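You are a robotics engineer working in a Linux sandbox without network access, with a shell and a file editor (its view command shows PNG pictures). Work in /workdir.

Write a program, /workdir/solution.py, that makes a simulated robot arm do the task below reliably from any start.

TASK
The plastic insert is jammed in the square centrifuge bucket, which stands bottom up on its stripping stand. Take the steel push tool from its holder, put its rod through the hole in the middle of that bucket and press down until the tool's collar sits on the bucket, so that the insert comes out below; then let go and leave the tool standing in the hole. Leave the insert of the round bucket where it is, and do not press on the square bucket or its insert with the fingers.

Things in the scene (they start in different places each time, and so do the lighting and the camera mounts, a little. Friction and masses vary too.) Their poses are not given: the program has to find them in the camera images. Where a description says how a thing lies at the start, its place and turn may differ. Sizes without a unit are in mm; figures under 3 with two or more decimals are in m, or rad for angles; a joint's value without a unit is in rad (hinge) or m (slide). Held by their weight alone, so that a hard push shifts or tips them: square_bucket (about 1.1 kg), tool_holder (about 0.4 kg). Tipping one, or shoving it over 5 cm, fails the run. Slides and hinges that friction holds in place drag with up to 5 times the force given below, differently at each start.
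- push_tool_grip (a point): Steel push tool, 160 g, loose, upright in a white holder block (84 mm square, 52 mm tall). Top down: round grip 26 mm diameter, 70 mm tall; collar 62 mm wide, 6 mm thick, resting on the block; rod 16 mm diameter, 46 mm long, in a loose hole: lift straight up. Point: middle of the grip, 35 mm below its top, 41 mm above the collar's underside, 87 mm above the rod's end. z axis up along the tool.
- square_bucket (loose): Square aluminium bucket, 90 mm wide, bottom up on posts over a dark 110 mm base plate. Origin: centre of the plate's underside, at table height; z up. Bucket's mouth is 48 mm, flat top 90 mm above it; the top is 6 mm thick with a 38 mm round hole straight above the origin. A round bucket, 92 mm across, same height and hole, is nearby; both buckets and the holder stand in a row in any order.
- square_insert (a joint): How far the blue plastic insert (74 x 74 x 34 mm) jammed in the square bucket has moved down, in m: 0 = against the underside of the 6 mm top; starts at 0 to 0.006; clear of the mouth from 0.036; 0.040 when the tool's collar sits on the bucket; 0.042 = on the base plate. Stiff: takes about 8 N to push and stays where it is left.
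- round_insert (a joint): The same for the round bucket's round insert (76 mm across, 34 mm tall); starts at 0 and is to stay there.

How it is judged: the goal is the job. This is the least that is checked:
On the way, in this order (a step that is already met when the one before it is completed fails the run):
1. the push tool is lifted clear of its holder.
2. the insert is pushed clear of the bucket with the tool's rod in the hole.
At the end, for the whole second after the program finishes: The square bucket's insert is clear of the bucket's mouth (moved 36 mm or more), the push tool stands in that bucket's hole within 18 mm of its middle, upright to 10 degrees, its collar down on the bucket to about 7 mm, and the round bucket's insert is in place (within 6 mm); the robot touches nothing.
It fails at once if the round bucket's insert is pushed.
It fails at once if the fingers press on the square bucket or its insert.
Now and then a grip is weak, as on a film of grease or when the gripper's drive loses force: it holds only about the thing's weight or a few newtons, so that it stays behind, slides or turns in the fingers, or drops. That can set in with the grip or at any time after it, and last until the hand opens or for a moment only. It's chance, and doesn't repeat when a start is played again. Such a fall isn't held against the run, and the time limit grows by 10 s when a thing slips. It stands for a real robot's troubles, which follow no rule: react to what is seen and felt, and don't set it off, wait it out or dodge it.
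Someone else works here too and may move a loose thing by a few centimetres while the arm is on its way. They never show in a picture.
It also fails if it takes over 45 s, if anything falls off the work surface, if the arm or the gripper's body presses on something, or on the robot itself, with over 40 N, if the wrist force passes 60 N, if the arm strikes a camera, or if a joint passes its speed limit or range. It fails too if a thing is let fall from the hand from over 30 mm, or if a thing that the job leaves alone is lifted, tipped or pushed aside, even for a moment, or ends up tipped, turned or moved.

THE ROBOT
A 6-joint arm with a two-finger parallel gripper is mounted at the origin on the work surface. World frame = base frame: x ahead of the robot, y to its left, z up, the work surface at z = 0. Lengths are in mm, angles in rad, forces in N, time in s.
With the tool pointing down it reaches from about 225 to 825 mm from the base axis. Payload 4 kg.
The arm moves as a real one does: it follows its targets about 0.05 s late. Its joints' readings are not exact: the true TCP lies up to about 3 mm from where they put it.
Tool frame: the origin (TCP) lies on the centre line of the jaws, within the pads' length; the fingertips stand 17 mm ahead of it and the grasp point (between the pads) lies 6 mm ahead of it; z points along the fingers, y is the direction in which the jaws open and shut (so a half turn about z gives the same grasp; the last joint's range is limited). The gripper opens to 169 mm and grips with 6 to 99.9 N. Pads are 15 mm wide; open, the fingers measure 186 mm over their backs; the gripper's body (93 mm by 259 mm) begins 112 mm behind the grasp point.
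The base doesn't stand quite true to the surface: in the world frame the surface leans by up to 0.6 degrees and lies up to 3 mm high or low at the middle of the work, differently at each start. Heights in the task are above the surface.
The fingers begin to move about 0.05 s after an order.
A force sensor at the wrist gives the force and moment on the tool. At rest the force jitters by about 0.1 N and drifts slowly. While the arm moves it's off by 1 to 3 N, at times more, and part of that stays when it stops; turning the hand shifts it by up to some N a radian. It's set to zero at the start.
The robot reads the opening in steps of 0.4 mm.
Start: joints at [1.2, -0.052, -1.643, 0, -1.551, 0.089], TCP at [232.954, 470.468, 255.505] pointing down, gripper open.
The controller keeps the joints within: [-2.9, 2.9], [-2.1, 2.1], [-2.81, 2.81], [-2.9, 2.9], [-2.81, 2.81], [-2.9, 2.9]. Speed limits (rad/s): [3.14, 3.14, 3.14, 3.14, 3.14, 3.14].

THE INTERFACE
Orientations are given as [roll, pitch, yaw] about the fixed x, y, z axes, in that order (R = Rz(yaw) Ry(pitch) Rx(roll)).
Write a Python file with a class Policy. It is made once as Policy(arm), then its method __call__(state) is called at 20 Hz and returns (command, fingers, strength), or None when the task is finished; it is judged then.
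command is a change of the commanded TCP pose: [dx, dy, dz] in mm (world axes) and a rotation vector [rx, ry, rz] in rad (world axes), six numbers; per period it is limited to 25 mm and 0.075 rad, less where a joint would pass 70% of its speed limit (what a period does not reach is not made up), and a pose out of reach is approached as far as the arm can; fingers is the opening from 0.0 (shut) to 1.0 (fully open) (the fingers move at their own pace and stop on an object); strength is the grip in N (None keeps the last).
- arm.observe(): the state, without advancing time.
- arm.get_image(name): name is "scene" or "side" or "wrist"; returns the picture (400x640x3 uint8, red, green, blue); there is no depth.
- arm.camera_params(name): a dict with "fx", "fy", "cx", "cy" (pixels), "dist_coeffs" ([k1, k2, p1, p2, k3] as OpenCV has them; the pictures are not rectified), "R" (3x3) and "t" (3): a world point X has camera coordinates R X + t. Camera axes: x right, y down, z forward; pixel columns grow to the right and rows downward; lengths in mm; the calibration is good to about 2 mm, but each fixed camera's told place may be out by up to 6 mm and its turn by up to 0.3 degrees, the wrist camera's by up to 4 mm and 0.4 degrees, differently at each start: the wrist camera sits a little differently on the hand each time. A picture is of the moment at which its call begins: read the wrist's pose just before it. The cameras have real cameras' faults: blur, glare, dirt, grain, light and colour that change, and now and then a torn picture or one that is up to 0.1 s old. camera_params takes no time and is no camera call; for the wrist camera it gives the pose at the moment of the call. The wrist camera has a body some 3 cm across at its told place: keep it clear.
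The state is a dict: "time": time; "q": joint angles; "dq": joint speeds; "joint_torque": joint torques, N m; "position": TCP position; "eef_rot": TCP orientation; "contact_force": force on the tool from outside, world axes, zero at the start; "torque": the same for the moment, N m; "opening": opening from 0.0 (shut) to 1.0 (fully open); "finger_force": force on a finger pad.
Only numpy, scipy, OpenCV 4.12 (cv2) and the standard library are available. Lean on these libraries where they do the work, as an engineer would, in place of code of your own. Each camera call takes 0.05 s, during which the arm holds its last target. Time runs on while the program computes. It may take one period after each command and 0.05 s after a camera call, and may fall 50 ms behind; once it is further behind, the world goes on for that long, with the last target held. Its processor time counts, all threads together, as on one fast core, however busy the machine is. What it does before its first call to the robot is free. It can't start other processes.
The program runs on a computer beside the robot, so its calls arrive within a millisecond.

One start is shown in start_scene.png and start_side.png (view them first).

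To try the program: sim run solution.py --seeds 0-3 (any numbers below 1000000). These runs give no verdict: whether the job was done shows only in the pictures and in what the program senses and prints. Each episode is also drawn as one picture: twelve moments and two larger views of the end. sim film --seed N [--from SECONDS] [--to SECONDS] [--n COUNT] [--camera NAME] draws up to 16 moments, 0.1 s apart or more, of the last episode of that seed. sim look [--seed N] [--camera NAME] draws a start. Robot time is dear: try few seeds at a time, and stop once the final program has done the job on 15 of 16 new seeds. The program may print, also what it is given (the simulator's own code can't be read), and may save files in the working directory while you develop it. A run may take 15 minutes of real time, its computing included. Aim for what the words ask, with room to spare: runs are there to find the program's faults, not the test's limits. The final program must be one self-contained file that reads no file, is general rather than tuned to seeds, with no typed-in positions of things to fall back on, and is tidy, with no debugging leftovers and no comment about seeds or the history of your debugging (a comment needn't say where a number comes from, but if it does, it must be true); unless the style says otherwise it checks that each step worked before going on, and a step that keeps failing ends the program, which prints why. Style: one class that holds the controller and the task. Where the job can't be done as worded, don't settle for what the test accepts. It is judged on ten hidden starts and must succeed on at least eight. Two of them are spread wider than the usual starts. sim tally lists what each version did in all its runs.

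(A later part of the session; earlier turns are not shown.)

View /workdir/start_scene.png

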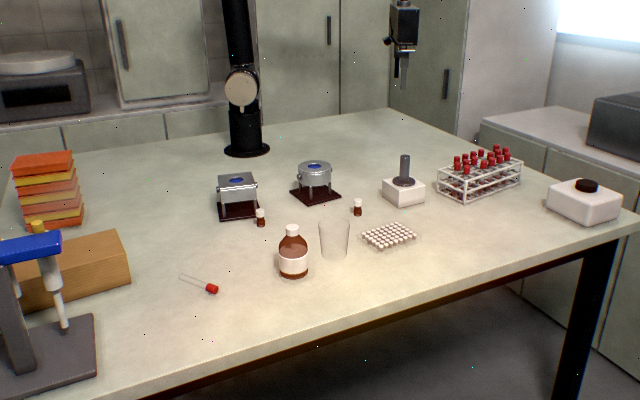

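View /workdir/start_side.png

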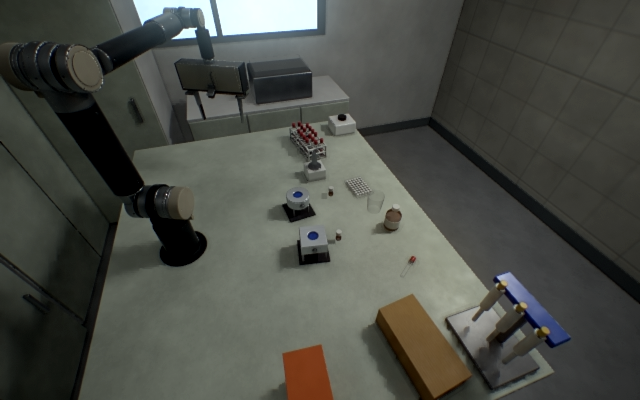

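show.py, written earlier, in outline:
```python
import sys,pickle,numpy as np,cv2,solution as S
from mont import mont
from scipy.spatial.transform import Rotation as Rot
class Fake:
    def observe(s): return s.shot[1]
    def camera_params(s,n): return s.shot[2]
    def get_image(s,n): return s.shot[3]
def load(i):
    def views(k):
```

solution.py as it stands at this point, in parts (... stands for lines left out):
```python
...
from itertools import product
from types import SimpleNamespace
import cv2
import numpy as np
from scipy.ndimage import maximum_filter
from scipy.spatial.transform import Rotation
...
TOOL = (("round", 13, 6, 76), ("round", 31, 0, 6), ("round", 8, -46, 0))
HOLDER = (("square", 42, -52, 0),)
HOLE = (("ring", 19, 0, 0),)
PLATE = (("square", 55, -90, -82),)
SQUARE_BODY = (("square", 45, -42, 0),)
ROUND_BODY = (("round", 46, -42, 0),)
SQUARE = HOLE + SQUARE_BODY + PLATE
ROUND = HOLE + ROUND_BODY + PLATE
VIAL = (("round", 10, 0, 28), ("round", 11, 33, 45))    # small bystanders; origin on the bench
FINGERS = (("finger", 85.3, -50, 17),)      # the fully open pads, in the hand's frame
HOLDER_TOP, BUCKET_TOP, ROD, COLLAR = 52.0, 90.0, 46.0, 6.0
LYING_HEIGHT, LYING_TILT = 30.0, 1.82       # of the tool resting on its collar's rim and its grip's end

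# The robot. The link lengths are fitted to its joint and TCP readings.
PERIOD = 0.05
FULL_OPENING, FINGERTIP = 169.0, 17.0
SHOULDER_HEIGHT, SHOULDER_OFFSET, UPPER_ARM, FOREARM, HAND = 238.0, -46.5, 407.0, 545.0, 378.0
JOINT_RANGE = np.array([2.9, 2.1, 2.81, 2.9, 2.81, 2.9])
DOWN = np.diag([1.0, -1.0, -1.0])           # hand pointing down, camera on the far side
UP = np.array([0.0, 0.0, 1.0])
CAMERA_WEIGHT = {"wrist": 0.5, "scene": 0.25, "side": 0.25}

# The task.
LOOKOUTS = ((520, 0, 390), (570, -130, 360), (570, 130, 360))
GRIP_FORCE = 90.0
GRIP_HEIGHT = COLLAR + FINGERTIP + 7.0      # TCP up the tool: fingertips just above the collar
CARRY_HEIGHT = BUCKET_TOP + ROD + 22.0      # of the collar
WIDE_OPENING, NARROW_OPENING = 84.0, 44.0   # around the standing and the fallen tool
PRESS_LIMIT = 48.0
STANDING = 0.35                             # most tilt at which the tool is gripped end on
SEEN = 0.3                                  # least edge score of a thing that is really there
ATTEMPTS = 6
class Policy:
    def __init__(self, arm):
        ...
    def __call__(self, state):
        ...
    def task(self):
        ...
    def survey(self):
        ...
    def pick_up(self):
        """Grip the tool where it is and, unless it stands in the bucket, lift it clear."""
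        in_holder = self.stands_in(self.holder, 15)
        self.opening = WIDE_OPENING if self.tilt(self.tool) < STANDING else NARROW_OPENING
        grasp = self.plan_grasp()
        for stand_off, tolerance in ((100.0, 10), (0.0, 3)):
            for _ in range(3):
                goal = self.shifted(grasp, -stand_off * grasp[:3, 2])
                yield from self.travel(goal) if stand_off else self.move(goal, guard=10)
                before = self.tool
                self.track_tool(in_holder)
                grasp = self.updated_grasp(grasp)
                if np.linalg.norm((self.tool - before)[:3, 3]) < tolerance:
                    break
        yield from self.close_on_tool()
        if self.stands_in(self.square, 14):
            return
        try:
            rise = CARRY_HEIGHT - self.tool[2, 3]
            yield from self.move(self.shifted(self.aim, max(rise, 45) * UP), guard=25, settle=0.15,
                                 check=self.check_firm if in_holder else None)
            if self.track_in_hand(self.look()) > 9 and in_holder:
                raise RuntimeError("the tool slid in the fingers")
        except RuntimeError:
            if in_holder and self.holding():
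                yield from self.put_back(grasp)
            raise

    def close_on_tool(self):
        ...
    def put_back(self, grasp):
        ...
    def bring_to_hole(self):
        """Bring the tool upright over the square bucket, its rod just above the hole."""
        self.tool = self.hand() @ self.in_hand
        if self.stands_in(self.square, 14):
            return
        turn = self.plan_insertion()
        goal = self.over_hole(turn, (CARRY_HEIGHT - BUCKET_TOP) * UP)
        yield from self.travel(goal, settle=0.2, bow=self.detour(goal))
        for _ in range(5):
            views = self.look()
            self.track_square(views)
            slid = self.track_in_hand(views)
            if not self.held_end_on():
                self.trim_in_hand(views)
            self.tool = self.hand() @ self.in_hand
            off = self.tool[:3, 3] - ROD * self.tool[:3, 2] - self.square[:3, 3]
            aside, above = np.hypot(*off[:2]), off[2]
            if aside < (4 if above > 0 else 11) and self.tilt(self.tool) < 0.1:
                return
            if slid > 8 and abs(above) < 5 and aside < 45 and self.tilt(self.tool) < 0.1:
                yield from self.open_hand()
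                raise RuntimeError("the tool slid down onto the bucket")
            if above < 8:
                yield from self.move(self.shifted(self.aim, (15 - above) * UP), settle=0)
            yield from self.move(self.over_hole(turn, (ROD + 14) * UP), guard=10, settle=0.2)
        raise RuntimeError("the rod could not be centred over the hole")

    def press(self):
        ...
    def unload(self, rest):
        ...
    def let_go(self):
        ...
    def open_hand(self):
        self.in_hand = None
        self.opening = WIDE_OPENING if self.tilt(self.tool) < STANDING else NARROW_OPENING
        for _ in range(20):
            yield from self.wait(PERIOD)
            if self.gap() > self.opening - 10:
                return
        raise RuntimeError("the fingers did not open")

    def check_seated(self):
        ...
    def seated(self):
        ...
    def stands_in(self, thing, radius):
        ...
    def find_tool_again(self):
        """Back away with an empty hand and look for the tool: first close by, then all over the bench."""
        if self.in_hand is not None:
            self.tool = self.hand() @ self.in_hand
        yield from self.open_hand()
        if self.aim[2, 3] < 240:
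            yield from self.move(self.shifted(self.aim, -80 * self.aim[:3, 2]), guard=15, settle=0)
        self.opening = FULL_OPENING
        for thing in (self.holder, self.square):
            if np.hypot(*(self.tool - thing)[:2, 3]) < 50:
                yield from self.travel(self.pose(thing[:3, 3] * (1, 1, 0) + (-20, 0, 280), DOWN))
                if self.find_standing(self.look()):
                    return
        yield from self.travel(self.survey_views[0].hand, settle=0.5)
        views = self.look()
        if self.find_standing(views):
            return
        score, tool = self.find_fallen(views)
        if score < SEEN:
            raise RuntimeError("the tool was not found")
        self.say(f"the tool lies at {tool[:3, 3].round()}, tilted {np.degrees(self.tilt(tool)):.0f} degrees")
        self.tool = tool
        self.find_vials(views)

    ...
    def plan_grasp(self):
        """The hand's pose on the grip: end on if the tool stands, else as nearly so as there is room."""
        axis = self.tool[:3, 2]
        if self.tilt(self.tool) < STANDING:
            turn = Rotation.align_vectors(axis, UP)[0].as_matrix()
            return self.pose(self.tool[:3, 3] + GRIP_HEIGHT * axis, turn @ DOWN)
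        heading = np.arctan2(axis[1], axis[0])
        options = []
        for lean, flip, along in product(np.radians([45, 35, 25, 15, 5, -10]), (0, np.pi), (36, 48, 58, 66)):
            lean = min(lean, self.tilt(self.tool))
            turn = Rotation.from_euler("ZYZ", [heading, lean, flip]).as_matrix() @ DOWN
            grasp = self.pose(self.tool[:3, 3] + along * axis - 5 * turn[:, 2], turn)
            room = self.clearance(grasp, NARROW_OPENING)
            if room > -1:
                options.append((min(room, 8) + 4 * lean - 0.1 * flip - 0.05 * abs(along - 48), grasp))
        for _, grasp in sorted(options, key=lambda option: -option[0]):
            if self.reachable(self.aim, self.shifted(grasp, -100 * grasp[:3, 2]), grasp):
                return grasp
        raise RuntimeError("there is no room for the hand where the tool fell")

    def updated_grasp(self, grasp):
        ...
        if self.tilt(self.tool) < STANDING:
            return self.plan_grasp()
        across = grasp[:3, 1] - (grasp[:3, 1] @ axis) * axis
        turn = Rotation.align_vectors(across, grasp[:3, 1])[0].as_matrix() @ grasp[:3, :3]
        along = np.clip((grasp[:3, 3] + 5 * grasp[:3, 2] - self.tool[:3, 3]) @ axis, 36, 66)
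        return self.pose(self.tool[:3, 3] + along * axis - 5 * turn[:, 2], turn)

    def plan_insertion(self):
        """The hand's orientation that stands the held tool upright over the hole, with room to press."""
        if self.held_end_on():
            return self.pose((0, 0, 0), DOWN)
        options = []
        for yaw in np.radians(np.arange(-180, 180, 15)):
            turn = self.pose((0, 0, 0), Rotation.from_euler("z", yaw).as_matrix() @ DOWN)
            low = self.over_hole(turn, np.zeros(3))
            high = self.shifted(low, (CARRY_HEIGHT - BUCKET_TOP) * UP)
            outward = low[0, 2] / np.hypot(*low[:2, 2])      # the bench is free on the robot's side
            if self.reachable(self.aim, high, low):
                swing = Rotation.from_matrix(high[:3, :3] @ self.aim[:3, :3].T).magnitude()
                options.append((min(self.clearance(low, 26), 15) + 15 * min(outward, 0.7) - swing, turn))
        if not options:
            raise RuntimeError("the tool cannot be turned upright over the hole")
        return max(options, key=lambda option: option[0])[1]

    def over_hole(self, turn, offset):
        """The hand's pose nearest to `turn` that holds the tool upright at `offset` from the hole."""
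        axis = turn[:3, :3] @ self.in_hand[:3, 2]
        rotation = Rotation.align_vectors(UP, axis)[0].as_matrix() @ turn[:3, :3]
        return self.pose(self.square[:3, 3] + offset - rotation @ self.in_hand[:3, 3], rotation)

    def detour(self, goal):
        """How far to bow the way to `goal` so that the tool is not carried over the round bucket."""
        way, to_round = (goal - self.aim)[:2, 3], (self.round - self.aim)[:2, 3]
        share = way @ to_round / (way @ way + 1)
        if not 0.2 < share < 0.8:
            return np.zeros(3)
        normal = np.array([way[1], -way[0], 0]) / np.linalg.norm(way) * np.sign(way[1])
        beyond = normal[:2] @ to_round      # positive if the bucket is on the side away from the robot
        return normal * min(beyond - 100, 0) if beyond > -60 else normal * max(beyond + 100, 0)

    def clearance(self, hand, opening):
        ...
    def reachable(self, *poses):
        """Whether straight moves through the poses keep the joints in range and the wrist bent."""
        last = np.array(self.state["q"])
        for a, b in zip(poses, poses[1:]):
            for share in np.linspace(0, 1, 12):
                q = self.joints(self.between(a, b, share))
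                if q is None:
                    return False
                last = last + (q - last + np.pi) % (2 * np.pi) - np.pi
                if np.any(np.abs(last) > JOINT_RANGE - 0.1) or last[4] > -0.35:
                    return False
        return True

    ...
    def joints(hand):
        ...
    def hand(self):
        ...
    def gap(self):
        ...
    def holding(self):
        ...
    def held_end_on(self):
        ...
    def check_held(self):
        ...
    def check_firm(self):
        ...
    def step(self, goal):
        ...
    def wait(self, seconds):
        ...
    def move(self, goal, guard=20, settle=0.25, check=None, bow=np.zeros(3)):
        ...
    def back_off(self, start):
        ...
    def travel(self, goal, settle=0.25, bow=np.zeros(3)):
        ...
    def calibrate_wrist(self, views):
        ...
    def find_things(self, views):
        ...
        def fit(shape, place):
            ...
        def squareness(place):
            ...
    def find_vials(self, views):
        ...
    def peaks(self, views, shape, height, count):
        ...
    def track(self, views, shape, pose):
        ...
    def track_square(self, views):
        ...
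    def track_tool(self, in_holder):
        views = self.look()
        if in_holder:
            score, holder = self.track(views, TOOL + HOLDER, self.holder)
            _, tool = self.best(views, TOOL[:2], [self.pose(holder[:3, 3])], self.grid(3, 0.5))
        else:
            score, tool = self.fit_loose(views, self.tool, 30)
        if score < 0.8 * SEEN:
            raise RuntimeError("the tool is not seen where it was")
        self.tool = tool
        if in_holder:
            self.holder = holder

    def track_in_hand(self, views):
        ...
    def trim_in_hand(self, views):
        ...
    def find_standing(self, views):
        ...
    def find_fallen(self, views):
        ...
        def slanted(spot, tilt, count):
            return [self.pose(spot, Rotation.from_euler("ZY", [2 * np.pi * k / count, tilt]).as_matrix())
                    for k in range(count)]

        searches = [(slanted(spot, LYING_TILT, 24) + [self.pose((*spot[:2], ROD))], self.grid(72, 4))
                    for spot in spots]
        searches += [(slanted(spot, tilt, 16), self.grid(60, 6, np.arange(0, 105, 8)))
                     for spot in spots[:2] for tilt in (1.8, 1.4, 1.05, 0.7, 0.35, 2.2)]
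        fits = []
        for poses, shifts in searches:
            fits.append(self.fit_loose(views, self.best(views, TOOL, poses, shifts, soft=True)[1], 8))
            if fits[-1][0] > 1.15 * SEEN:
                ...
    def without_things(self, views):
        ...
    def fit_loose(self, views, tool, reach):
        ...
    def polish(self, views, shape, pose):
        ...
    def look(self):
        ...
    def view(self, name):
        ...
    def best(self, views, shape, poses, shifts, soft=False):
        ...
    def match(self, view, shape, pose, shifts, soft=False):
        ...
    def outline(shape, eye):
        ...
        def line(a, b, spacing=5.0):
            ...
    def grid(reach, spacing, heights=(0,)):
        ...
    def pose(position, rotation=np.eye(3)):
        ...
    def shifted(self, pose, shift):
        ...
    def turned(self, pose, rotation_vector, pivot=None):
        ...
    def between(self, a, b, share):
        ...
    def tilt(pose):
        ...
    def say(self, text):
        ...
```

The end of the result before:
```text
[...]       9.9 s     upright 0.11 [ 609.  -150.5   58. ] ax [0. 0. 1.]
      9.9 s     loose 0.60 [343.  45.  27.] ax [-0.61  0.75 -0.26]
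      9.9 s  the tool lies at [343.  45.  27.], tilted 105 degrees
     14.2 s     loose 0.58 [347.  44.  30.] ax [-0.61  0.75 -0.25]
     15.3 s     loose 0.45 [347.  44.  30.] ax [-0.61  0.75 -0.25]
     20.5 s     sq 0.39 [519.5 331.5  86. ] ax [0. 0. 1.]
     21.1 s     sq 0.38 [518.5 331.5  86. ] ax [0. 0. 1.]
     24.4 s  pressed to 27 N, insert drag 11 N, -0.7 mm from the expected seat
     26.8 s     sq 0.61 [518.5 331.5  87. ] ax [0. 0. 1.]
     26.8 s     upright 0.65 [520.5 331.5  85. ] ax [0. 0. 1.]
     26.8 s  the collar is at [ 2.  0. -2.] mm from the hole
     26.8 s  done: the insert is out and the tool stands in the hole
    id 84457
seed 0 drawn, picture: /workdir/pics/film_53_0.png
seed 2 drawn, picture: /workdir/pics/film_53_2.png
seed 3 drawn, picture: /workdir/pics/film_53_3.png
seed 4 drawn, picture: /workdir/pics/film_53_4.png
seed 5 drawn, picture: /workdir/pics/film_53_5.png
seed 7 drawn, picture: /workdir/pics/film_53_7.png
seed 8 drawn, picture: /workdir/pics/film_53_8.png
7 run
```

```bash
cd /workdir; sim film --seed 0 --from 14 --to 18 --n 12 --camera side; python3 -c "
import cv2,numpy as np
cv2.imwrite('m2.png',np.vstack([cv2.imread('pics/film_53_%d.png'%i)[675:] for i in (0,4)]))"; python3 - <<'E'
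import pickle
for i,e in enumerate(pickle.load(open('/workdir/d/run89075.pkl','rb'))['ev']): print(i,e[0],round(float(e[3]),2))
E
python3 show.py 89075 8 9 11 13
```

View /workdir/m2.png

View /workdir/m.png

```text
picture: /workdir/pics/part_3_0.png
0 holder 0.75
1 holder 0.6
2 inhand 0.52
3 sq 0.96
4 upright 0.12
5 sq 0.93
6 upright 0.1
7 loose 0.38
8 loose 0.52
9 loose 0.3
10 loose 0.28
11 loose 0.26
12 inhand 0.11
13 sq 0.4
14 inhand 0.16
15 sq 0.39
16 inhand 0.16
17 sq 0.47
18 upright 0.54
loose 0.52450293
loose 0.29949114
loose 0.26167488
sq 0.40193212
```

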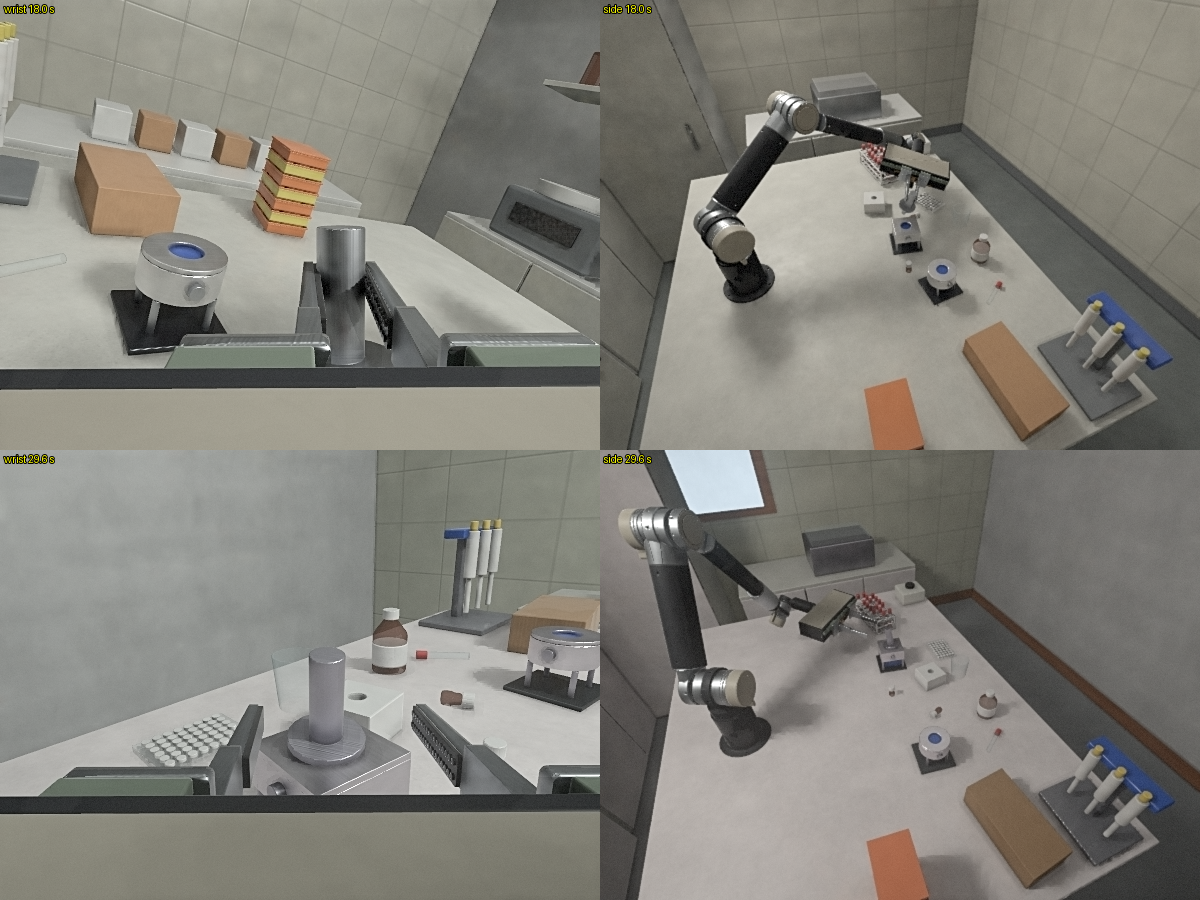

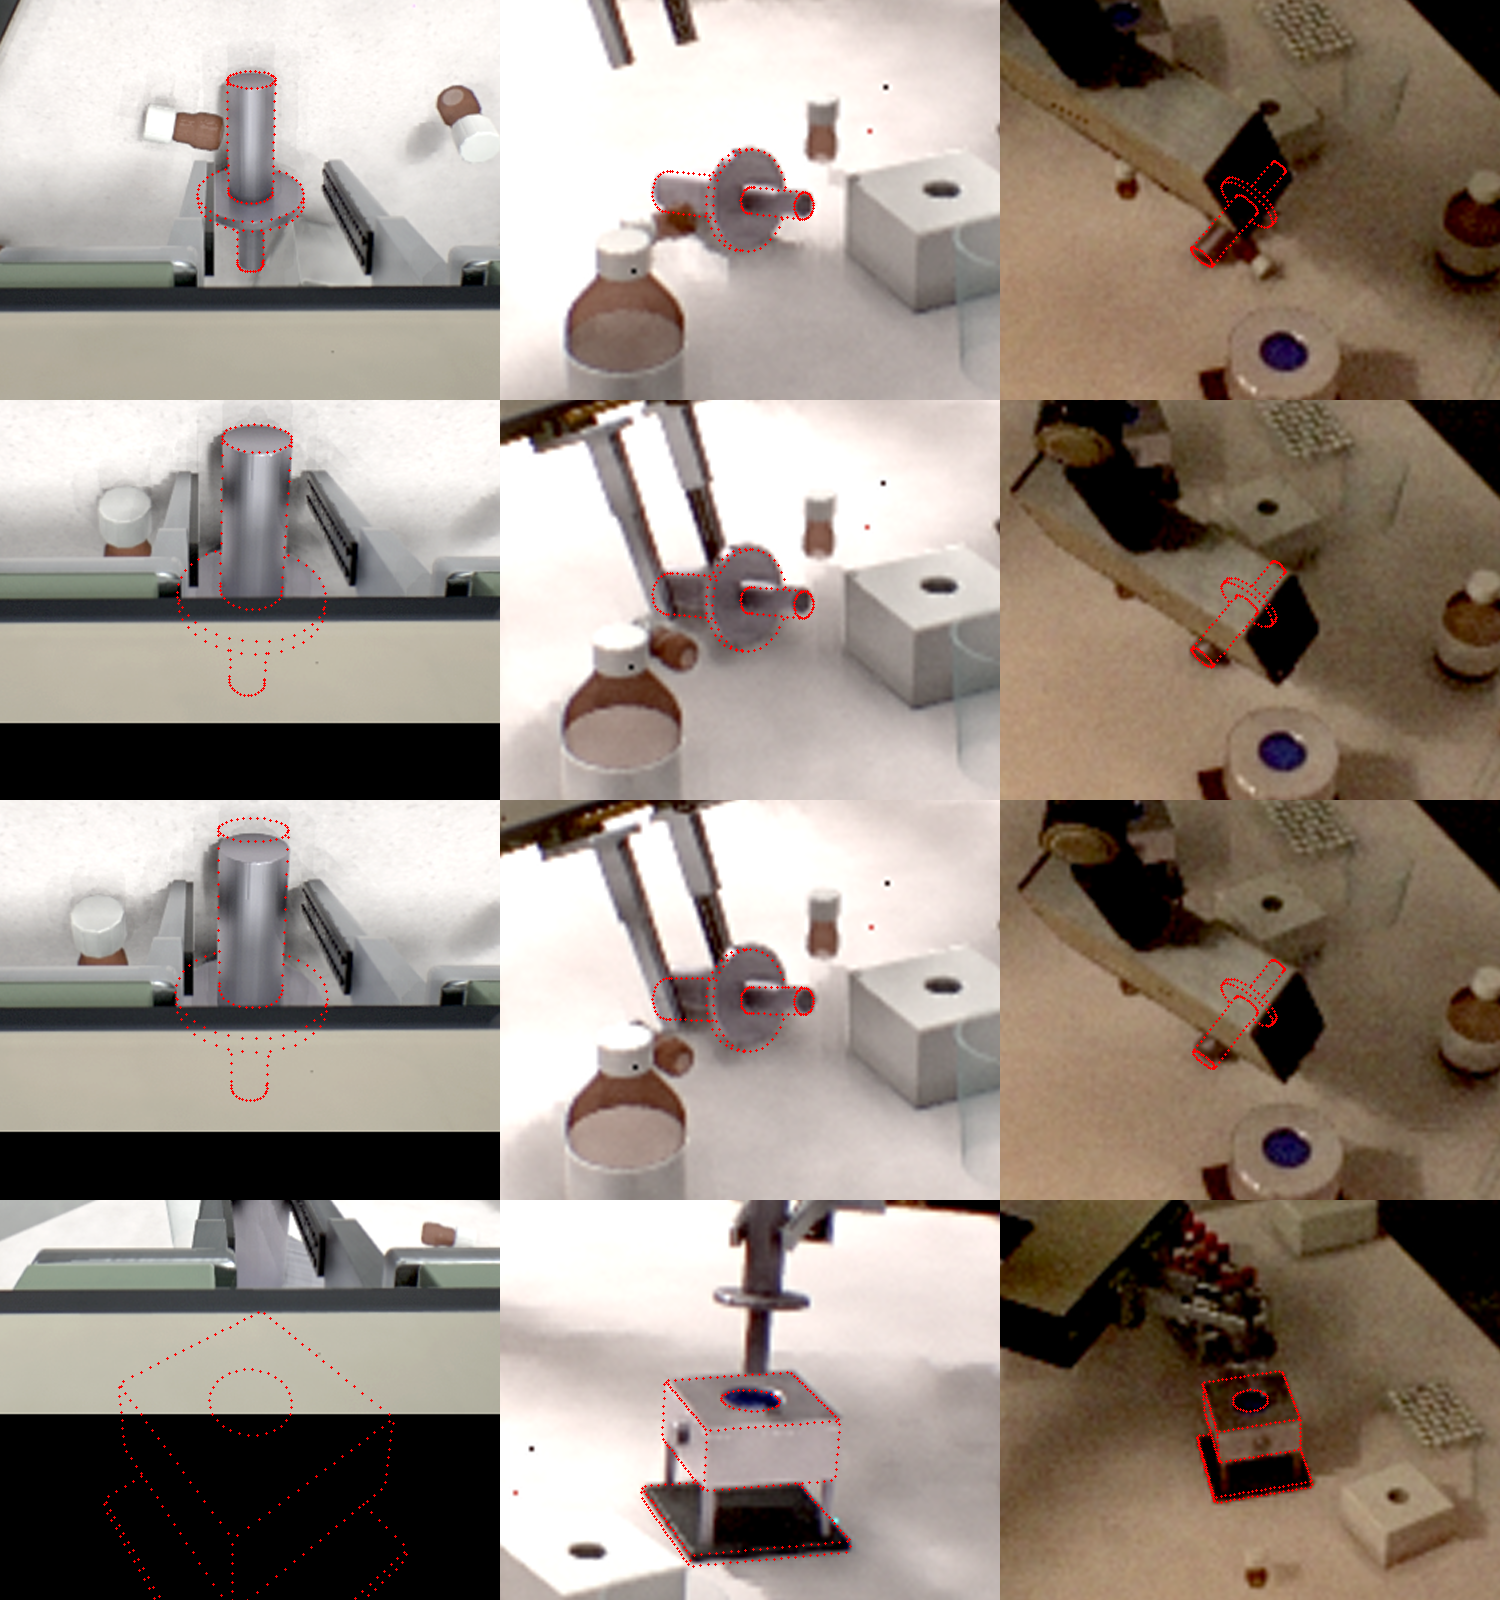

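```bash
cd /workdir; python3 - <<'E'
s=open('solution.py').read()
def rep(a,b):
    global s
    assert s.count(a)==1,(s.count(a),a)
    s=s.replace(a,b)
def between(a,b,new):
    global s
    i=s.index(a);j=s.index(b,i);s=s[:i]+new+s[j:]
between('''        self.opening = WIDE_OPENING if self.tilt(self.tool) < STANDING else NARROW_OPENING
        grasp''','''        yield from self.close_on_tool()''','''        standing = self.tilt(self.tool) < STANDING
        self.opening = WIDE_OPENING if standing else NARROW_OPENING
        grasp = self.plan_grasp()
        for stand_off, tolerance in ((100.0, 10), (0.0, 3)):
            for _ in range(3):
                goal = self.shifted(grasp, -stand_off * grasp[:3, 2])
                yield from self.travel(goal) if stand_off else self.move(goal, guard=10)
                if not (standing or stand_off):
                    break                   # down there the gripper hides a fallen tool
                before = self.tool
                self.track_tool(in_holder)
                grasp = self.updated_grasp(grasp)
                if np.linalg.norm((self.tool - before)[:3, 3]) < tolerance:
                    break
''')
rep('''        turn = self.plan_insertion()
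''','''        turn = self.plan_insertion(self.aim)
        if turn is None:                    # no direct way: swing through the hand's usual orientation
            middle = self.pose((self.aim[:3, 3] + self.square[:3, 3]) * (0.5, 0.5, 0) + 250 * UP, DOWN)
            turn = self.plan_insertion(middle)
            if turn is None:
                raise RuntimeError("the tool cannot be turned upright over the hole")
            yield from self.travel(middle, settle=0)
''')
between('    def plan_insertion','    def over_hole','''    def plan_insertion(self, start):
        """The hand's orientation that stands the held tool upright over the hole with room to press, or None."""
        if self.held_end_on():
            return self.pose((0, 0, 0), DOWN)
        options = []
        for yaw in np.radians(np.arange(-180, 180, 15)):
            turn = self.pose((0, 0, 0), Rotation.from_euler("z", yaw).as_matrix() @ DOWN)
            low = self.over_hole(turn, np.zeros(3))
            high = self.shifted(low, (CARRY_HEIGHT - BUCKET_TOP) * UP)
            outward = low[0, 2] / np.hypot(*low[:2, 2])      # the bench is free on the robot's side
            if outward > 0.4 and self.clearance(low, 26) > 5 and self.reachable(start, high, low):
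                swing = Rotation.from_matrix(high[:3, :3] @ start[:3, :3].T).magnitude()
                options.append((5 * min(outward, 0.75) - swing, turn))
        return max(options, key=lambda option: option[0])[1] if options else None

''')
rep('or last[4] > -0.35:','or not WRIST_BEND[0] < -last[4] < WRIST_BEND[1]:')
rep('DOWN = np.diag','WRIST_BEND = (0.35, 2.1)                    # clear of the singularity, and the gripper of the forearm\nDOWN = np.diag')
rep('keep the joints in range and the wrist bent.','keep the joints and the wrist\'s bend in range.')
rep('''        last = np.array(self.state["q"])
''','''        last = np.zeros(6)
''')
rep('''        score, tool = self.find_fallen(views)
        if score < SEEN:''','''        score, tool = self.find_fallen(views)
        if score < 0.7 * SEEN:''')
rep('if fits[-1][0] > 1.15 * SEEN:','if fits[-1][0] > 0.85 * SEEN:')
rep('''        if score < 0.8 * SEEN:
            raise RuntimeError("the tool is not seen where''','''        if score < 0.7 * SEEN:
            raise RuntimeError("the tool is not seen where''')
open('solution.py','w').write(s)
E
cat > t7.py <<'E'
import solution as S,numpy as np,collections
from scipy.spatial.transform import Rotation as Rot
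rng=np.random.default_rng(1);P=S.Policy(None);C=collections.Counter()
for it in range(120):
    ys=rng.permutation([-240,0,240])+rng.uniform(-50,50,3);xs=rng.uniform(420,650,3)
    P.holder,P.square,P.round=[P.pose((x,y,z)) for x,y,z in zip(xs,ys,(52,90,90))]
    while 1:
        p=np.array([rng.uniform(350,700),rng.uniform(-280,280),30]);R=Rot.from_euler('ZY',[rng.uniform(0,7),1.82]).as_matrix()
        if min(np.hypot(xs-q[0],ys-q[1]).min() for q in (p,p+70*R[:,2]))>85: break
    P.tool=P.pose(p,R);P.aim=P.pose((520,0,390),S.DOWN)
    try: g=P.plan_grasp()
    except RuntimeError: C['nograsp']+=1;continue
    P.in_hand=np.linalg.inv(g)@P.tool;P.aim=P.shifted(g,150*S.UP)
    phi=round(np.degrees(np.arccos(-P.in_hand[2,2])))
    if P.plan_insertion(P.aim) is not None: C['direct']+=1;continue
    m=P.pose((P.aim[:3,3]+P.square[:3,3])*(.5,.5,0)+250*S.UP,S.DOWN)
    r=P.plan_insertion(m) is not None;C['via',r,P.reachable(P.aim,m)]+=1
    if not r: print(phi,P.in_hand[0,2]>0,P.square[:2,3].round())
print(C)
E
OMP_NUM_THREADS=1 python3 t7.py
```

```text
114 True [ 580. -251.]
114 True [484.   4.]
99 True [594. -33.]
Counter({'direct': 115, ('via', False, True): 3, ('via', True, True): 1, 'nograsp': 1})
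```

```bash
cd /workdir; python3 - <<'E'
s=open('solution.py').read()
def rep(a,b):
    global s
    assert s.count(a)==1,(s.count(a),a)
    s=s.replace(a,b)
i=s.index('        turn = self.plan_insertion(self.aim)');j=s.index('        goal = self.over_hole(turn, (CARRY')
s=s[:i]+'        turn = self.plan_insertion()\n'+s[j:]
rep('def plan_insertion(self, start):','def plan_insertion(self):');rep(' with room to press, or None.',', with room to press.')
rep('self.reachable(start, high, low)','self.reachable(self.aim, high, low)');rep('high[:3, :3] @ start[:3, :3].T','high[:3, :3] @ self.aim[:3, :3].T')
rep('''        return max(options, key=lambda option: option[0])[1] if options else None''','''        if not options:
            raise RuntimeError("the tool cannot be turned upright over the hole")
        return max(options, key=lambda option: option[0])[1]''')
open('solution.py','w').write(s)
E
(cat solution.py devtail.py; echo "MODES={7445:'drop',3834:'drop',21078:'drop',37814:'drop'}"; cat inj2.py) > devi.py;  sim run devi.py --seeds 0,5,7,9 | grep -v -e '^ *printed' -e shifts -e holder -e upright| cut -c1-230
```

```text
seed 0: ran (16.92 s, 1.37 s of it while the program computed)
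  peaks (forces smoothed over 0.04 s; joint_speed as a share of its limit): {'wrist_N': 5.14, 'joint_speed': 0.32}
      6.7 s     inhand 0.39 [510.75 233.64 158.97] ax [-0. -0.  1.]
      7.7 s  attempt 1: the tool slipped out of the fingers
      9.2 s     sq 0.92 [556.5 -10.5  92. ] ax [0. 0. 1.]
     10.7 s     sq 0.91 [557.   -9.5  91. ] ax [0. 0. 1.]
     10.7 s     loose 0.41 [605.  68.  32.] ax [ 0.81 -0.52 -0.27]
     10.7 s  the tool lies at [605.  68.  32.], tilted 105 degrees
     13.2 s     loose 0.50 [605.  66.  30.] ax [ 0.81 -0.52 -0.27]
     15.4 s     inhand 0.25 [605.21  65.65 158.9 ] ax [ 0.81 -0.52 -0.26]
    id 7445
seed 5: ran (27.6 s, 1.4 s of it while the program computed)
  peaks (forces smoothed over 0.04 s; joint_speed as a share of its limit): {'wrist_N': 26.84, 'joint_speed': 0.54}
      6.6 s     inhand 0.27 [ 434.31 -163.44  158.15] ax [ 0. -0.  1.]
      7.6 s  attempt 1: the tool slipped out of the fingers
      9.1 s     sq 0.85 [547.  -31.5  90. ] ax [0. 0. 1.]
     10.6 s     sq 0.86 [547.  -31.5  90. ] ax [0. 0. 1.]
     10.6 s     loose 0.30 [ 527. -181.   28.] ax [-0.29 -0.93 -0.23]
     10.6 s  the tool lies at [ 527. -181.   28.], tilted 103 degrees
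     14.6 s     loose 0.25 [ 527. -182.   29.] ax [-0.13 -0.95 -0.28]
     16.8 s     inhand 0.11 [ 527.4  -182.55  159.33] ax [-0.13 -0.95 -0.28]
     20.0 s     sq 0.41 [547.  -29.5  89. ] ax [0. 0. 1.]
     20.0 s     inhand 0.18 [547.09 -31.39 158.64] ax [-0.   -0.01  1.  ]
     23.7 s  pressed to 27 N, insert drag 11 N, +0.7 mm from the expected seat
     26.1 s     sq 0.49 [546. -31.  90.] ax [0. 0. 1.]
     26.1 s  the collar is at [-0.5  0.5 -1. ] mm from the hole
     26.1 s  done: the insert is out and the tool stands in the hole
    id 3834
seed 7: ran (26.97 s, 1.43 s of it while the program computed)
  peaks (forces smoothed over 0.04 s; joint_speed as a share of its limit): {'wrist_N': 25.77, 'joint_speed': 0.69}
      6.9 s     inhand 0.42 [471.51 222.32 159.17] ax [-0. -0.  1.]
      7.9 s  attempt 1: the tool slipped out of the fingers
     10.1 s     sq 0.92 [644. -85.  90.] ax [0. 0. 1.]
     10.1 s     loose 0.45 [588.  53.  29.] ax [ 0.23 -0.94 -0.25]
     10.1 s  the tool lies at [588.  53.  29.], tilted 104 degrees
     13.3 s     loose 0.40 [590.  53.  31.] ax [ 0.23 -0.94 -0.27]
     15.5 s     inhand 0.24 [590.12  52.71 158.  ] ax [ 0.23 -0.94 -0.27]
     18.5 s     sq 0.36 [643.5 -86.5  92. ] ax [0. 0. 1.]
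     18.5 s     inhand 0.29 [644.39 -86.01 159.36] ax [-0. -0.  1.]
     19.1 s     sq 0.35 [643.5 -86.5  92. ] ax [0. 0. 1.]
     19.1 s     inhand 0.27 [643.17 -88.1  151.37] ax [ 0. -0.  1.]
     22.7 s  pressed to 27 N, insert drag 12 N, -0.9 mm from the expected seat
     25.5 s     sq 0.44 [643.5 -86.5  91. ] ax [0. 0. 1.]
     25.5 s  the collar is at [ 1. -3.  0.] mm from the hole
     25.5 s  done: the insert is out and the tool stands in the hole
    id 21078
seed 9: ran (39.83 s, 1.43 s of it while the program computed)
  peaks (forces smoothed over 0.04 s; joint_speed as a share of its limit): {'wrist_N': 25.57, 'joint_speed': 0.7}; upsets: ['square_bucket was moved 22 mm at 20.8 s']
      6.2 s  attempt 1: the tool slipped out of the fingers
      7.8 s     sq 0.93 [419.5 -80.5  91. ] ax [0. 0. 1.]
     11.6 s  the rod's end is 18 mm from where it was in the hand
     11.6 s     inhand 0.46 [468.38 127.7  139.75] ax [0. 0. 1.]
     15.0 s  attempt 2: the tool slid in the fingers
     16.5 s     sq 0.92 [419.5 -80.5  91. ] ax [0. 0. 1.]
     20.1 s     inhand 0.44 [467.14 128.97 158.08] ax [0. 0. 1.]
     21.1 s  attempt 3: the tool slipped out of the fingers
     22.6 s     sq 0.97 [399. -93.  91.] ax [0. 0. 1.]
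     24.2 s     sq 0.94 [401.  -93.5  92. ] ax [0. 0. 1.]
     24.2 s     loose 0.27 [236.  62.  34.] ax [ 0.14 -0.96 -0.22]
     24.2 s  the tool lies at [236.  62.  34.], tilted 103 degrees
     27.2 s     loose 0.50 [230.  64.  29.] ax [ 0.1  -0.96 -0.25]
     29.4 s     inhand 0.18 [231.18  63.82 157.49] ax [ 0.1  -0.96 -0.25]
     33.1 s     sq 0.22 [400.5 -92.5  92. ] ax [0. 0. 1.]
     33.1 s     inhand 0.23 [402.14 -93.92 159.7 ] ax [-0.  0.  1.]
     36.4 s  pressed to 27 N, insert drag 11 N, -1.1 mm from the expected seat
     38.3 s     sq 0.45 [399.5 -92.   90. ] ax [0. 0. 1.]
     38.3 s  the collar is at [ 2. -2. -1.] mm from the hole
     38.3 s  done: the insert is out and the tool stands in the hole
    id 37814
seed 0 drawn, picture: /workdir/pics/film_57_0.png
seed 5 drawn, picture: /workdir/pics/film_57_5.png
seed 7 drawn, picture: /workdir/pics/film_57_7.png
seed 9 drawn, picture: /workdir/pics/film_57_9.png
4 run
```

```bash
cd /workdir; cat > t8.py <<'E'
from show import *
np.set_printoptions(precision=2,suppress=True,linewidth=200)
D,P,views=load(7445);sh=dict(D['shift']);P.camera_shift={**sh,'scene':np.zeros(3),'side':np.zeros(3)};P.find_things(views(5))
st=D['log'][-1];P.aim=P.pose(st['position'],Rot.from_euler('xyz',st['eef_rot']).as_matrix());P.in_hand=np.linalg.inv(P.aim)@D['ev'][-1][4]
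print(st['q'],P.joints(P.aim),P.in_hand)
for yaw in np.radians(np.arange(-180,180,15)):
    turn=P.pose((0,0,0),Rot.from_euler('z',yaw).as_matrix()@S.DOWN);low=P.over_hole(turn,np.zeros(3));high=P.shifted(low,68*S.UP)
    m=P.pose((580,30,250),S.DOWN)
    print(low[:3,2],round(P.clearance(low,26)),P.joints(low),P.reachable(high,low),P.reachable(P.aim,high,low),P.reachable(P.aim,m,high,low))
E
python3 t8.py
```

```text
[ 0.1   0.33 -1.41  0.06 -1.47  0.66] [ 0.1   0.33 -1.41  0.06 -1.46 -5.62] [[ -0.18  -0.     0.98 -45.91]
 [  0.01  -1.    -0.     0.  ]
 [  0.98   0.01   0.18  -4.03]
 [  0.     0.     0.     1.  ]]
[-0.98 -0.    0.18] 25 None False False False
[-0.95 -0.26  0.18] 22 [ 0.15  1.55 -0.35 -0.66 -2.95 -3.77] False False False
[-0.85 -0.49  0.18] 21 [ 0.25  1.43 -0.57 -0.85 -2.78 -3.91] False False False
[-0.69 -0.7   0.18] 15 [ 0.36  1.3  -0.81 -0.93 -2.61 -3.91] False False False
[-0.49 -0.85  0.18] -1 [ 0.46  1.17 -1.06 -1.   -2.43 -3.88] False False False
[-0.25 -0.95  0.18] -4 [ 0.56  1.03 -1.31 -1.07 -2.27 -3.83] False False False
[ 0.   -0.98  0.18] -4 [ 0.66  0.9  -1.55 -1.15 -2.12 -3.77] False False False
[ 0.26 -0.95  0.18] -4 [ 0.74  0.78 -1.8  -1.26 -1.98 -3.68] True True True
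[ 0.49 -0.85  0.18] -4 [ 0.81  0.66 -2.04 -1.39 -1.86 -3.58] True True True
[ 0.7  -0.69  0.18] -4 [ 0.85  0.55 -2.27 -1.57 -1.76 -3.47] False False False
[ 0.85 -0.49  0.18] 9 [ 0.82  0.46 -2.48 -1.83 -1.7  -3.33] False False False
[ 0.95 -0.25  0.18] 25 [ 0.65  0.41 -2.65 -2.24 -1.7  -3.2 ] False False False
[0.98 0.   0.18] 25 [ 0.21  0.4  -2.71 -2.93 -1.73 -3.15] False False False
[0.95 0.26 0.18] 22 [-0.29  0.42 -2.63  2.59 -1.67 -3.09] False False False
[0.85 0.49 0.18] 18 [-0.55  0.47 -2.46  2.09 -1.65 -2.95] False False False
[0.69 0.7  0.18] -4 [-0.64  0.56 -2.24  1.77 -1.69 -2.8 ] False False False
[0.49 0.85 0.18] -35 [-0.64  0.67 -2.01  1.54 -1.79 -2.67] True True True
[0.25 0.95 0.18] -42 [-0.6   0.79 -1.77  1.38 -1.91 -2.56] True True True
[-0.    0.98  0.18] -39 [-0.54  0.92 -1.52  1.26 -2.05 -2.47] True True True
[-0.26  0.95  0.18] -39 [-0.45  1.05 -1.27  1.17 -2.21 -2.39] False False False
[-0.49  0.85  0.18] -42 [-0.36  1.18 -1.03  1.11 -2.38 -2.32] False False False
[-0.7   0.69  0.18] -35 [-0.27  1.32 -0.78  1.06 -2.55 -2.27] False False False
[-0.85  0.49  0.18] -6 [-0.17  1.45 -0.54  1.02 -2.73 -2.22] False False False
[-0.95  0.25  0.18] 17 [-0.06  1.57 -0.32  0.97 -2.91 -2.22] False False False
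```

```bash
cd /workdir; python3 - <<'E'
s=open('solution.py').read()
def rep(a,b):
    global s
    assert s.count(a)==1,(s.count(a),a)
    s=s.replace(a,b)
def between(a,b,new):
    global s
    i=s.index(a);j=s.index(b,i);s=s[:i]+new+s[j:]
rep('[45, 35, 25, 15, 5, -10]','[45, 35, 25, 15]')
rep('min(room, 8) + 4 * lean','min(room, 5) + 6 * lean')
rep('''            if self.reachable(self.aim, self.shifted(grasp, -100 * grasp[:3, 2]), grasp):
''','''            lifted = self.shifted(grasp, (CARRY_HEIGHT - LYING_HEIGHT) * UP)
            if (self.reachable(self.aim, self.shifted(grasp, -100 * grasp[:3, 2]), grasp, lifted)
                    and self.insertions(np.linalg.inv(grasp) @ self.tool, lifted)):
''')
between('    def plan_insertion','    def detour','''    def plan_insertion(self):
        """The hand's orientation for pressing with the tool as it is held now."""
        if self.held_end_on():
            return DOWN
        options = self.insertions(self.in_hand, self.aim)
        if not options:
            raise RuntimeError("the tool cannot be turned upright over the hole")
        return max(options, key=lambda option: option[0])[1]

    def insertions(self, in_hand, start):
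        """Rated orientations that stand a tool held at a slant over the hole, with room to press."""
        options = []
        for yaw in np.radians(np.arange(-180, 180, 15)):
            turn = Rotation.from_euler("z", yaw).as_matrix() @ DOWN
            low = self.over_hole(turn, in_hand, 0)
            high = self.over_hole(turn, in_hand, CARRY_HEIGHT - BUCKET_TOP)
            outward = low[0, 2] / np.hypot(*low[:2, 2])      # the bench is free on the robot's side
            if outward > 0.4 and self.clearance(low, 26) > 5 and self.reachable(start, high, low):
                swing = Rotation.from_matrix(high[:3, :3] @ start[:3, :3].T).magnitude()
                options.append((5 * min(outward, 0.75) - swing, turn))
        return options

    def over_hole(self, turn, in_hand, height):
        """The hand's pose nearest to `turn` that holds the tool upright, its collar `height` over the hole."""
        rotation = Rotation.align_vectors(UP, turn @ in_hand[:3, 2])[0].as_matrix() @ turn
        return self.pose(self.square[:3, 3] + height * UP - rotation @ in_hand[:3, 3], rotation)

''')
rep('self.over_hole(turn, (CARRY_HEIGHT - BUCKET_TOP) * UP)','self.over_hole(turn, self.in_hand, CARRY_HEIGHT - BUCKET_TOP)')
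rep('self.over_hole(turn, (ROD + 14) * UP)','self.over_hole(turn, self.in_hand, ROD + 14)')
open('solution.py','w').write(s)
t=open('t7.py').read()
t=t[:t.index('    if P.plan_ins')]+"    P.plan_insertion();C[phi]+=1\nprint(C)\n"
open('t7.py','w').write(t.replace('150*S.UP','128*S.UP'))
E
time OMP_NUM_THREADS=1 python3 t7.py; sed -n 45,290p solution.py
```

```text
Counter({59: 46, 79: 43, 69: 18, 89: 10, 'nograsp': 3})
GRIP_FORCE = 90.0
GRIP_HEIGHT = COLLAR + FINGERTIP + 7.0      # TCP up the tool: fingertips just above the collar
CARRY_HEIGHT = BUCKET_TOP + ROD + 22.0      # of the collar
WIDE_OPENING, NARROW_OPENING = 84.0, 44.0   # around the standing and the fallen tool
PRESS_LIMIT = 48.0
STANDING = 0.35                             # most tilt at which the tool is gripped end on
SEEN = 0.3                                  # least edge score of a thing that is really there
ATTEMPTS = 6


class Policy:
    def __init__(self, arm):
        self.arm = arm
        self.state = None
        self.aim = None                     # commanded TCP pose
        self.opening = FULL_OPENING         # commanded opening
        self.camera_shift = {name: np.zeros(3) for name in CAMERA_WEIGHT}
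        self.tool = self.holder = self.square = self.round = None
        self.survey_views, self.vials = [], []
        self.in_hand = None                 # the tool's pose in the hand's frame while it is held
        self.felt_seat = False              # whether the last press ended with the collar on the bucket
        self.steps = self.task()

    def __call__(self, state):
        self.state = state
        if self.aim is None:
            self.aim = self.hand()
        command = next(self.steps, None)
        if command is None:
            return None
        return command, self.opening / FULL_OPENING, GRIP_FORCE

    # ---------------------------------------------------------------- task

    def task(self):
        try:
            yield from self.survey()
        except RuntimeError as trouble:
            self.say(f"stopped: {trouble}")
            return
        for attempt in range(ATTEMPTS):
            try:
                if not self.holding():
                    if attempt:
                        yield from self.find_tool_again()
                    if not self.seated():
                        yield from self.pick_up()
                if self.holding():
                    yield from self.bring_to_hole()
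                    yield from self.press()
                    yield from self.let_go()
                    self.check_seated()
                self.say("done: the insert is out and the tool stands in the hole")
                return
            except RuntimeError as trouble:
                self.say(f"attempt {attempt + 1}: {trouble}")
                reason = trouble
        self.say(f"stopped after {ATTEMPTS} attempts: {reason}")

    def survey(self):
        """Find the three things from above and bring the cameras into agreement."""
        first = self.view("wrist")
        for lookout in LOOKOUTS:
            yield from self.move(self.pose(lookout, DOWN), settle=0.3)
            self.camera_shift = {name: np.zeros(3) for name in CAMERA_WEIGHT}
            self.calibrate_wrist([first, self.view("wrist")])
            self.survey_views = self.look()
            found = self.find_things(self.survey_views)
            yield from self.wait(PERIOD)
            self.aim = self.hand()
            if found:
                return
        raise RuntimeError("the two buckets and the tool were not all found")

    def pick_up(self):
        """Grip the tool where it is and, unless it stands in the bucket, lift it clear."""
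        in_holder = self.stands_in(self.holder, 15)
        standing = self.tilt(self.tool) < STANDING
        self.opening = WIDE_OPENING if standing else NARROW_OPENING
        grasp = self.plan_grasp()
        for stand_off, tolerance in ((100.0, 10), (0.0, 3)):
            for _ in range(3):
                goal = self.shifted(grasp, -stand_off * grasp[:3, 2])
                yield from self.travel(goal) if stand_off else self.move(goal, guard=10)
                if not (standing or stand_off):
                    break                   # down there the gripper hides a fallen tool
                before = self.tool
                self.track_tool(in_holder)
                grasp = self.updated_grasp(grasp)
                if np.linalg.norm((self.tool - before)[:3, 3]) < tolerance:
                    break
        yield from self.close_on_tool()
        if self.stands_in(self.square, 14):
            return
        try:
            rise = CARRY_HEIGHT - self.tool[2, 3]
            yield from self.move(self.shifted(self.aim, max(rise, 45) * UP), guard=25, settle=0.15,
                                 check=self.check_firm if in_holder else None)
            if self.track_in_hand(self.look()) > 9 and in_holder:
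                raise RuntimeError("the tool slid in the fingers")
        except RuntimeError:
            if in_holder and self.holding():
                yield from self.put_back(grasp)
            raise

    def close_on_tool(self):
        self.opening = 0.0
        for _ in range(30):
            yield from self.wait(PERIOD)
            if self.state["finger_force"] > 0.8 * GRIP_FORCE or self.gap() < 15:
                break
        yield from self.wait(0.1)
        self.in_hand = np.linalg.inv(self.hand()) @ self.tool
        self.in_hand[1, 3] = 0.0            # the jaws centre the tool
        if not self.holding():
            raise RuntimeError(f"the fingers closed to {self.gap():.0f} mm, not on the grip")

    def put_back(self, grasp):
        """Lower the tool into the holder it has just left, so that it can be gripped anew."""
        rest = self.state["contact_force"][2]
        while self.aim[2, 3] > grasp[2, 3] + 1 and self.state["contact_force"][2] < rest + 6:
            yield from self.step(self.shifted(self.aim, -2.0 * UP))
        yield from self.wait(0.1)
        yield from self.unload(rest)
        yield from self.open_hand()

    def bring_to_hole(self):
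        """Bring the tool upright over the square bucket, its rod just above the hole."""
        self.tool = self.hand() @ self.in_hand
        if self.stands_in(self.square, 14):
            return
        turn = self.plan_insertion()
        goal = self.over_hole(turn, self.in_hand, CARRY_HEIGHT - BUCKET_TOP)
        yield from self.travel(goal, settle=0.2, bow=self.detour(goal))
        for _ in range(5):
            views = self.look()
            self.track_square(views)
            slid = self.track_in_hand(views)
            if not self.held_end_on():
                self.trim_in_hand(views)
            self.tool = self.hand() @ self.in_hand
            off = self.tool[:3, 3] - ROD * self.tool[:3, 2] - self.square[:3, 3]
            aside, above = np.hypot(*off[:2]), off[2]
            if aside < (4 if above > 0 else 11) and self.tilt(self.tool) < 0.1:
                return
            if slid > 8 and abs(above) < 5 and aside < 45 and self.tilt(self.tool) < 0.1:
                yield from self.open_hand()
                raise RuntimeError("the tool slid down onto the bucket")
            if above < 8:
                yield from self.move(self.shifted(self.aim, (15 - above) * UP), settle=0)
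            yield from self.move(self.over_hole(turn, self.in_hand, ROD + 14), guard=10, settle=0.2)
        raise RuntimeError("the rod could not be centred over the hole")

    def press(self):
        """Press down until the collar meets the bucket, felt as a rise over the insert's drag."""
        rest = self.state["contact_force"][2]
        tool_drop = self.aim[2, 3] - (self.aim @ self.in_hand)[2, 3]
        seat = self.square[2, 3] + tool_drop
        # If the grip gives way, the fingertips slide down onto the collar and press on through it.
        floor = (self.square[2, 3] + COLLAR + FINGERTIP if self.held_end_on() else seat) - 10
        start, drag, height = self.aim, [], self.state["position"][2]
        while True:
            self.check_held()
            force = self.state["contact_force"][2] - rest
            advance, height = height - self.state["position"][2], self.state["position"][2]
            if advance > 0.4 and force > 5:
                drag.append(force)
            near_seat = height < seat + 10
            limit = PRESS_LIMIT
            if near_seat and len(drag) >= 5:
                limit = min(limit, np.percentile(drag, 75) + 15)
            if force > limit or height < floor:
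                break
            speed = 12.0 if force > limit - 12 else 20.0 if near_seat else 30.0
            yield from self.step(self.shifted(self.aim, -speed * PERIOD * UP))
        self.say(f"pressed to {force:.0f} N, insert drag {np.median(drag or [0]):.0f} N, "
                 f"{height - seat:+.1f} mm from the expected seat")
        self.felt_seat = force > limit and near_seat
        yield from self.unload(rest)
        self.tool = self.hand() @ self.in_hand
        if height > seat + ROD - 12:
            yield from self.move(self.shifted(start, 10 * UP))
            raise RuntimeError("the rod did not enter the hole")

    def unload(self, rest):
        """Rise until the force is off and a little more, so that opening the fingers drags nothing."""
        for _ in range(40):
            load = self.state["contact_force"][2] - rest
            if load < 3:
                break
            yield from self.step(self.shifted(self.aim, np.clip(load / 15, 0.5, 2.0) * UP))
        yield from self.step(self.shifted(self.aim, 1.0 * UP))
        yield from self.wait(0.15)

    def let_go(self):
        yield from self.open_hand()
        yield from self.move(self.shifted(self.aim, -85 * self.aim[:3, 2]), guard=15)

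    def open_hand(self):
        self.in_hand = None
        self.opening = WIDE_OPENING if self.tilt(self.tool) < STANDING else NARROW_OPENING
        for _ in range(20):
            yield from self.wait(PERIOD)
            if self.gap() > self.opening - 10:
                return
        raise RuntimeError("the fingers did not open")

    def check_seated(self):
        """Measure the bucket and the tool in it from the same pictures."""
        views = self.look()
        self.track_square(views)
        shifts = self.grid(15, 3, np.arange(-3, 49, 3))
        _, tool = self.best(views, TOOL[:2], [self.pose(self.square[:3, 3])], shifts, soft=True)
        score, self.tool = self.polish(views, TOOL[:2], tool)
        if score < SEEN:
            raise RuntimeError("the tool is not seen standing in the hole")
        self.say(f"the collar is at {(self.tool - self.square)[:3, 3].round(1)} mm from the hole")
        if not self.seated():
            raise RuntimeError("the collar was not both felt and seen to be down on the bucket")

    def seated(self):
        return self.felt_seat and self.stands_in(self.square, 14) and self.tool[2, 3] < self.square[2, 3] + 6

    def stands_in(self, thing, radius):
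        off = self.tool[:3, 3] - thing[:3, 3]
        return np.hypot(*off[:2]) < radius and off[2] < ROD - 2 and self.tilt(self.tool) < 0.12

    def find_tool_again(self):
        """Back away with an empty hand and look for the tool: first close by, then all over the bench."""
        if self.in_hand is not None:
            self.tool = self.hand() @ self.in_hand
        yield from self.open_hand()
        if self.aim[2, 3] < 240:
            yield from self.move(self.shifted(self.aim, -80 * self.aim[:3, 2]), guard=15, settle=0)
        self.opening = FULL_OPENING
        for thing in (self.holder, self.square):
            if np.hypot(*(self.tool - thing)[:2, 3]) < 50:
                yield from self.travel(self.pose(thing[:3, 3] * (1, 1, 0) + (-20, 0, 280), DOWN))
                if self.find_standing(self.look()):
                    return
        yield from self.travel(self.survey_views[0].hand, settle=0.5)
        views = self.look()
        if self.find_standing(views):
            return
        score, tool = self.find_fallen(views)
        if score < 0.7 * SEEN:

real	0m12.048s
user	0m11.818s
sys	0m0.088s
```

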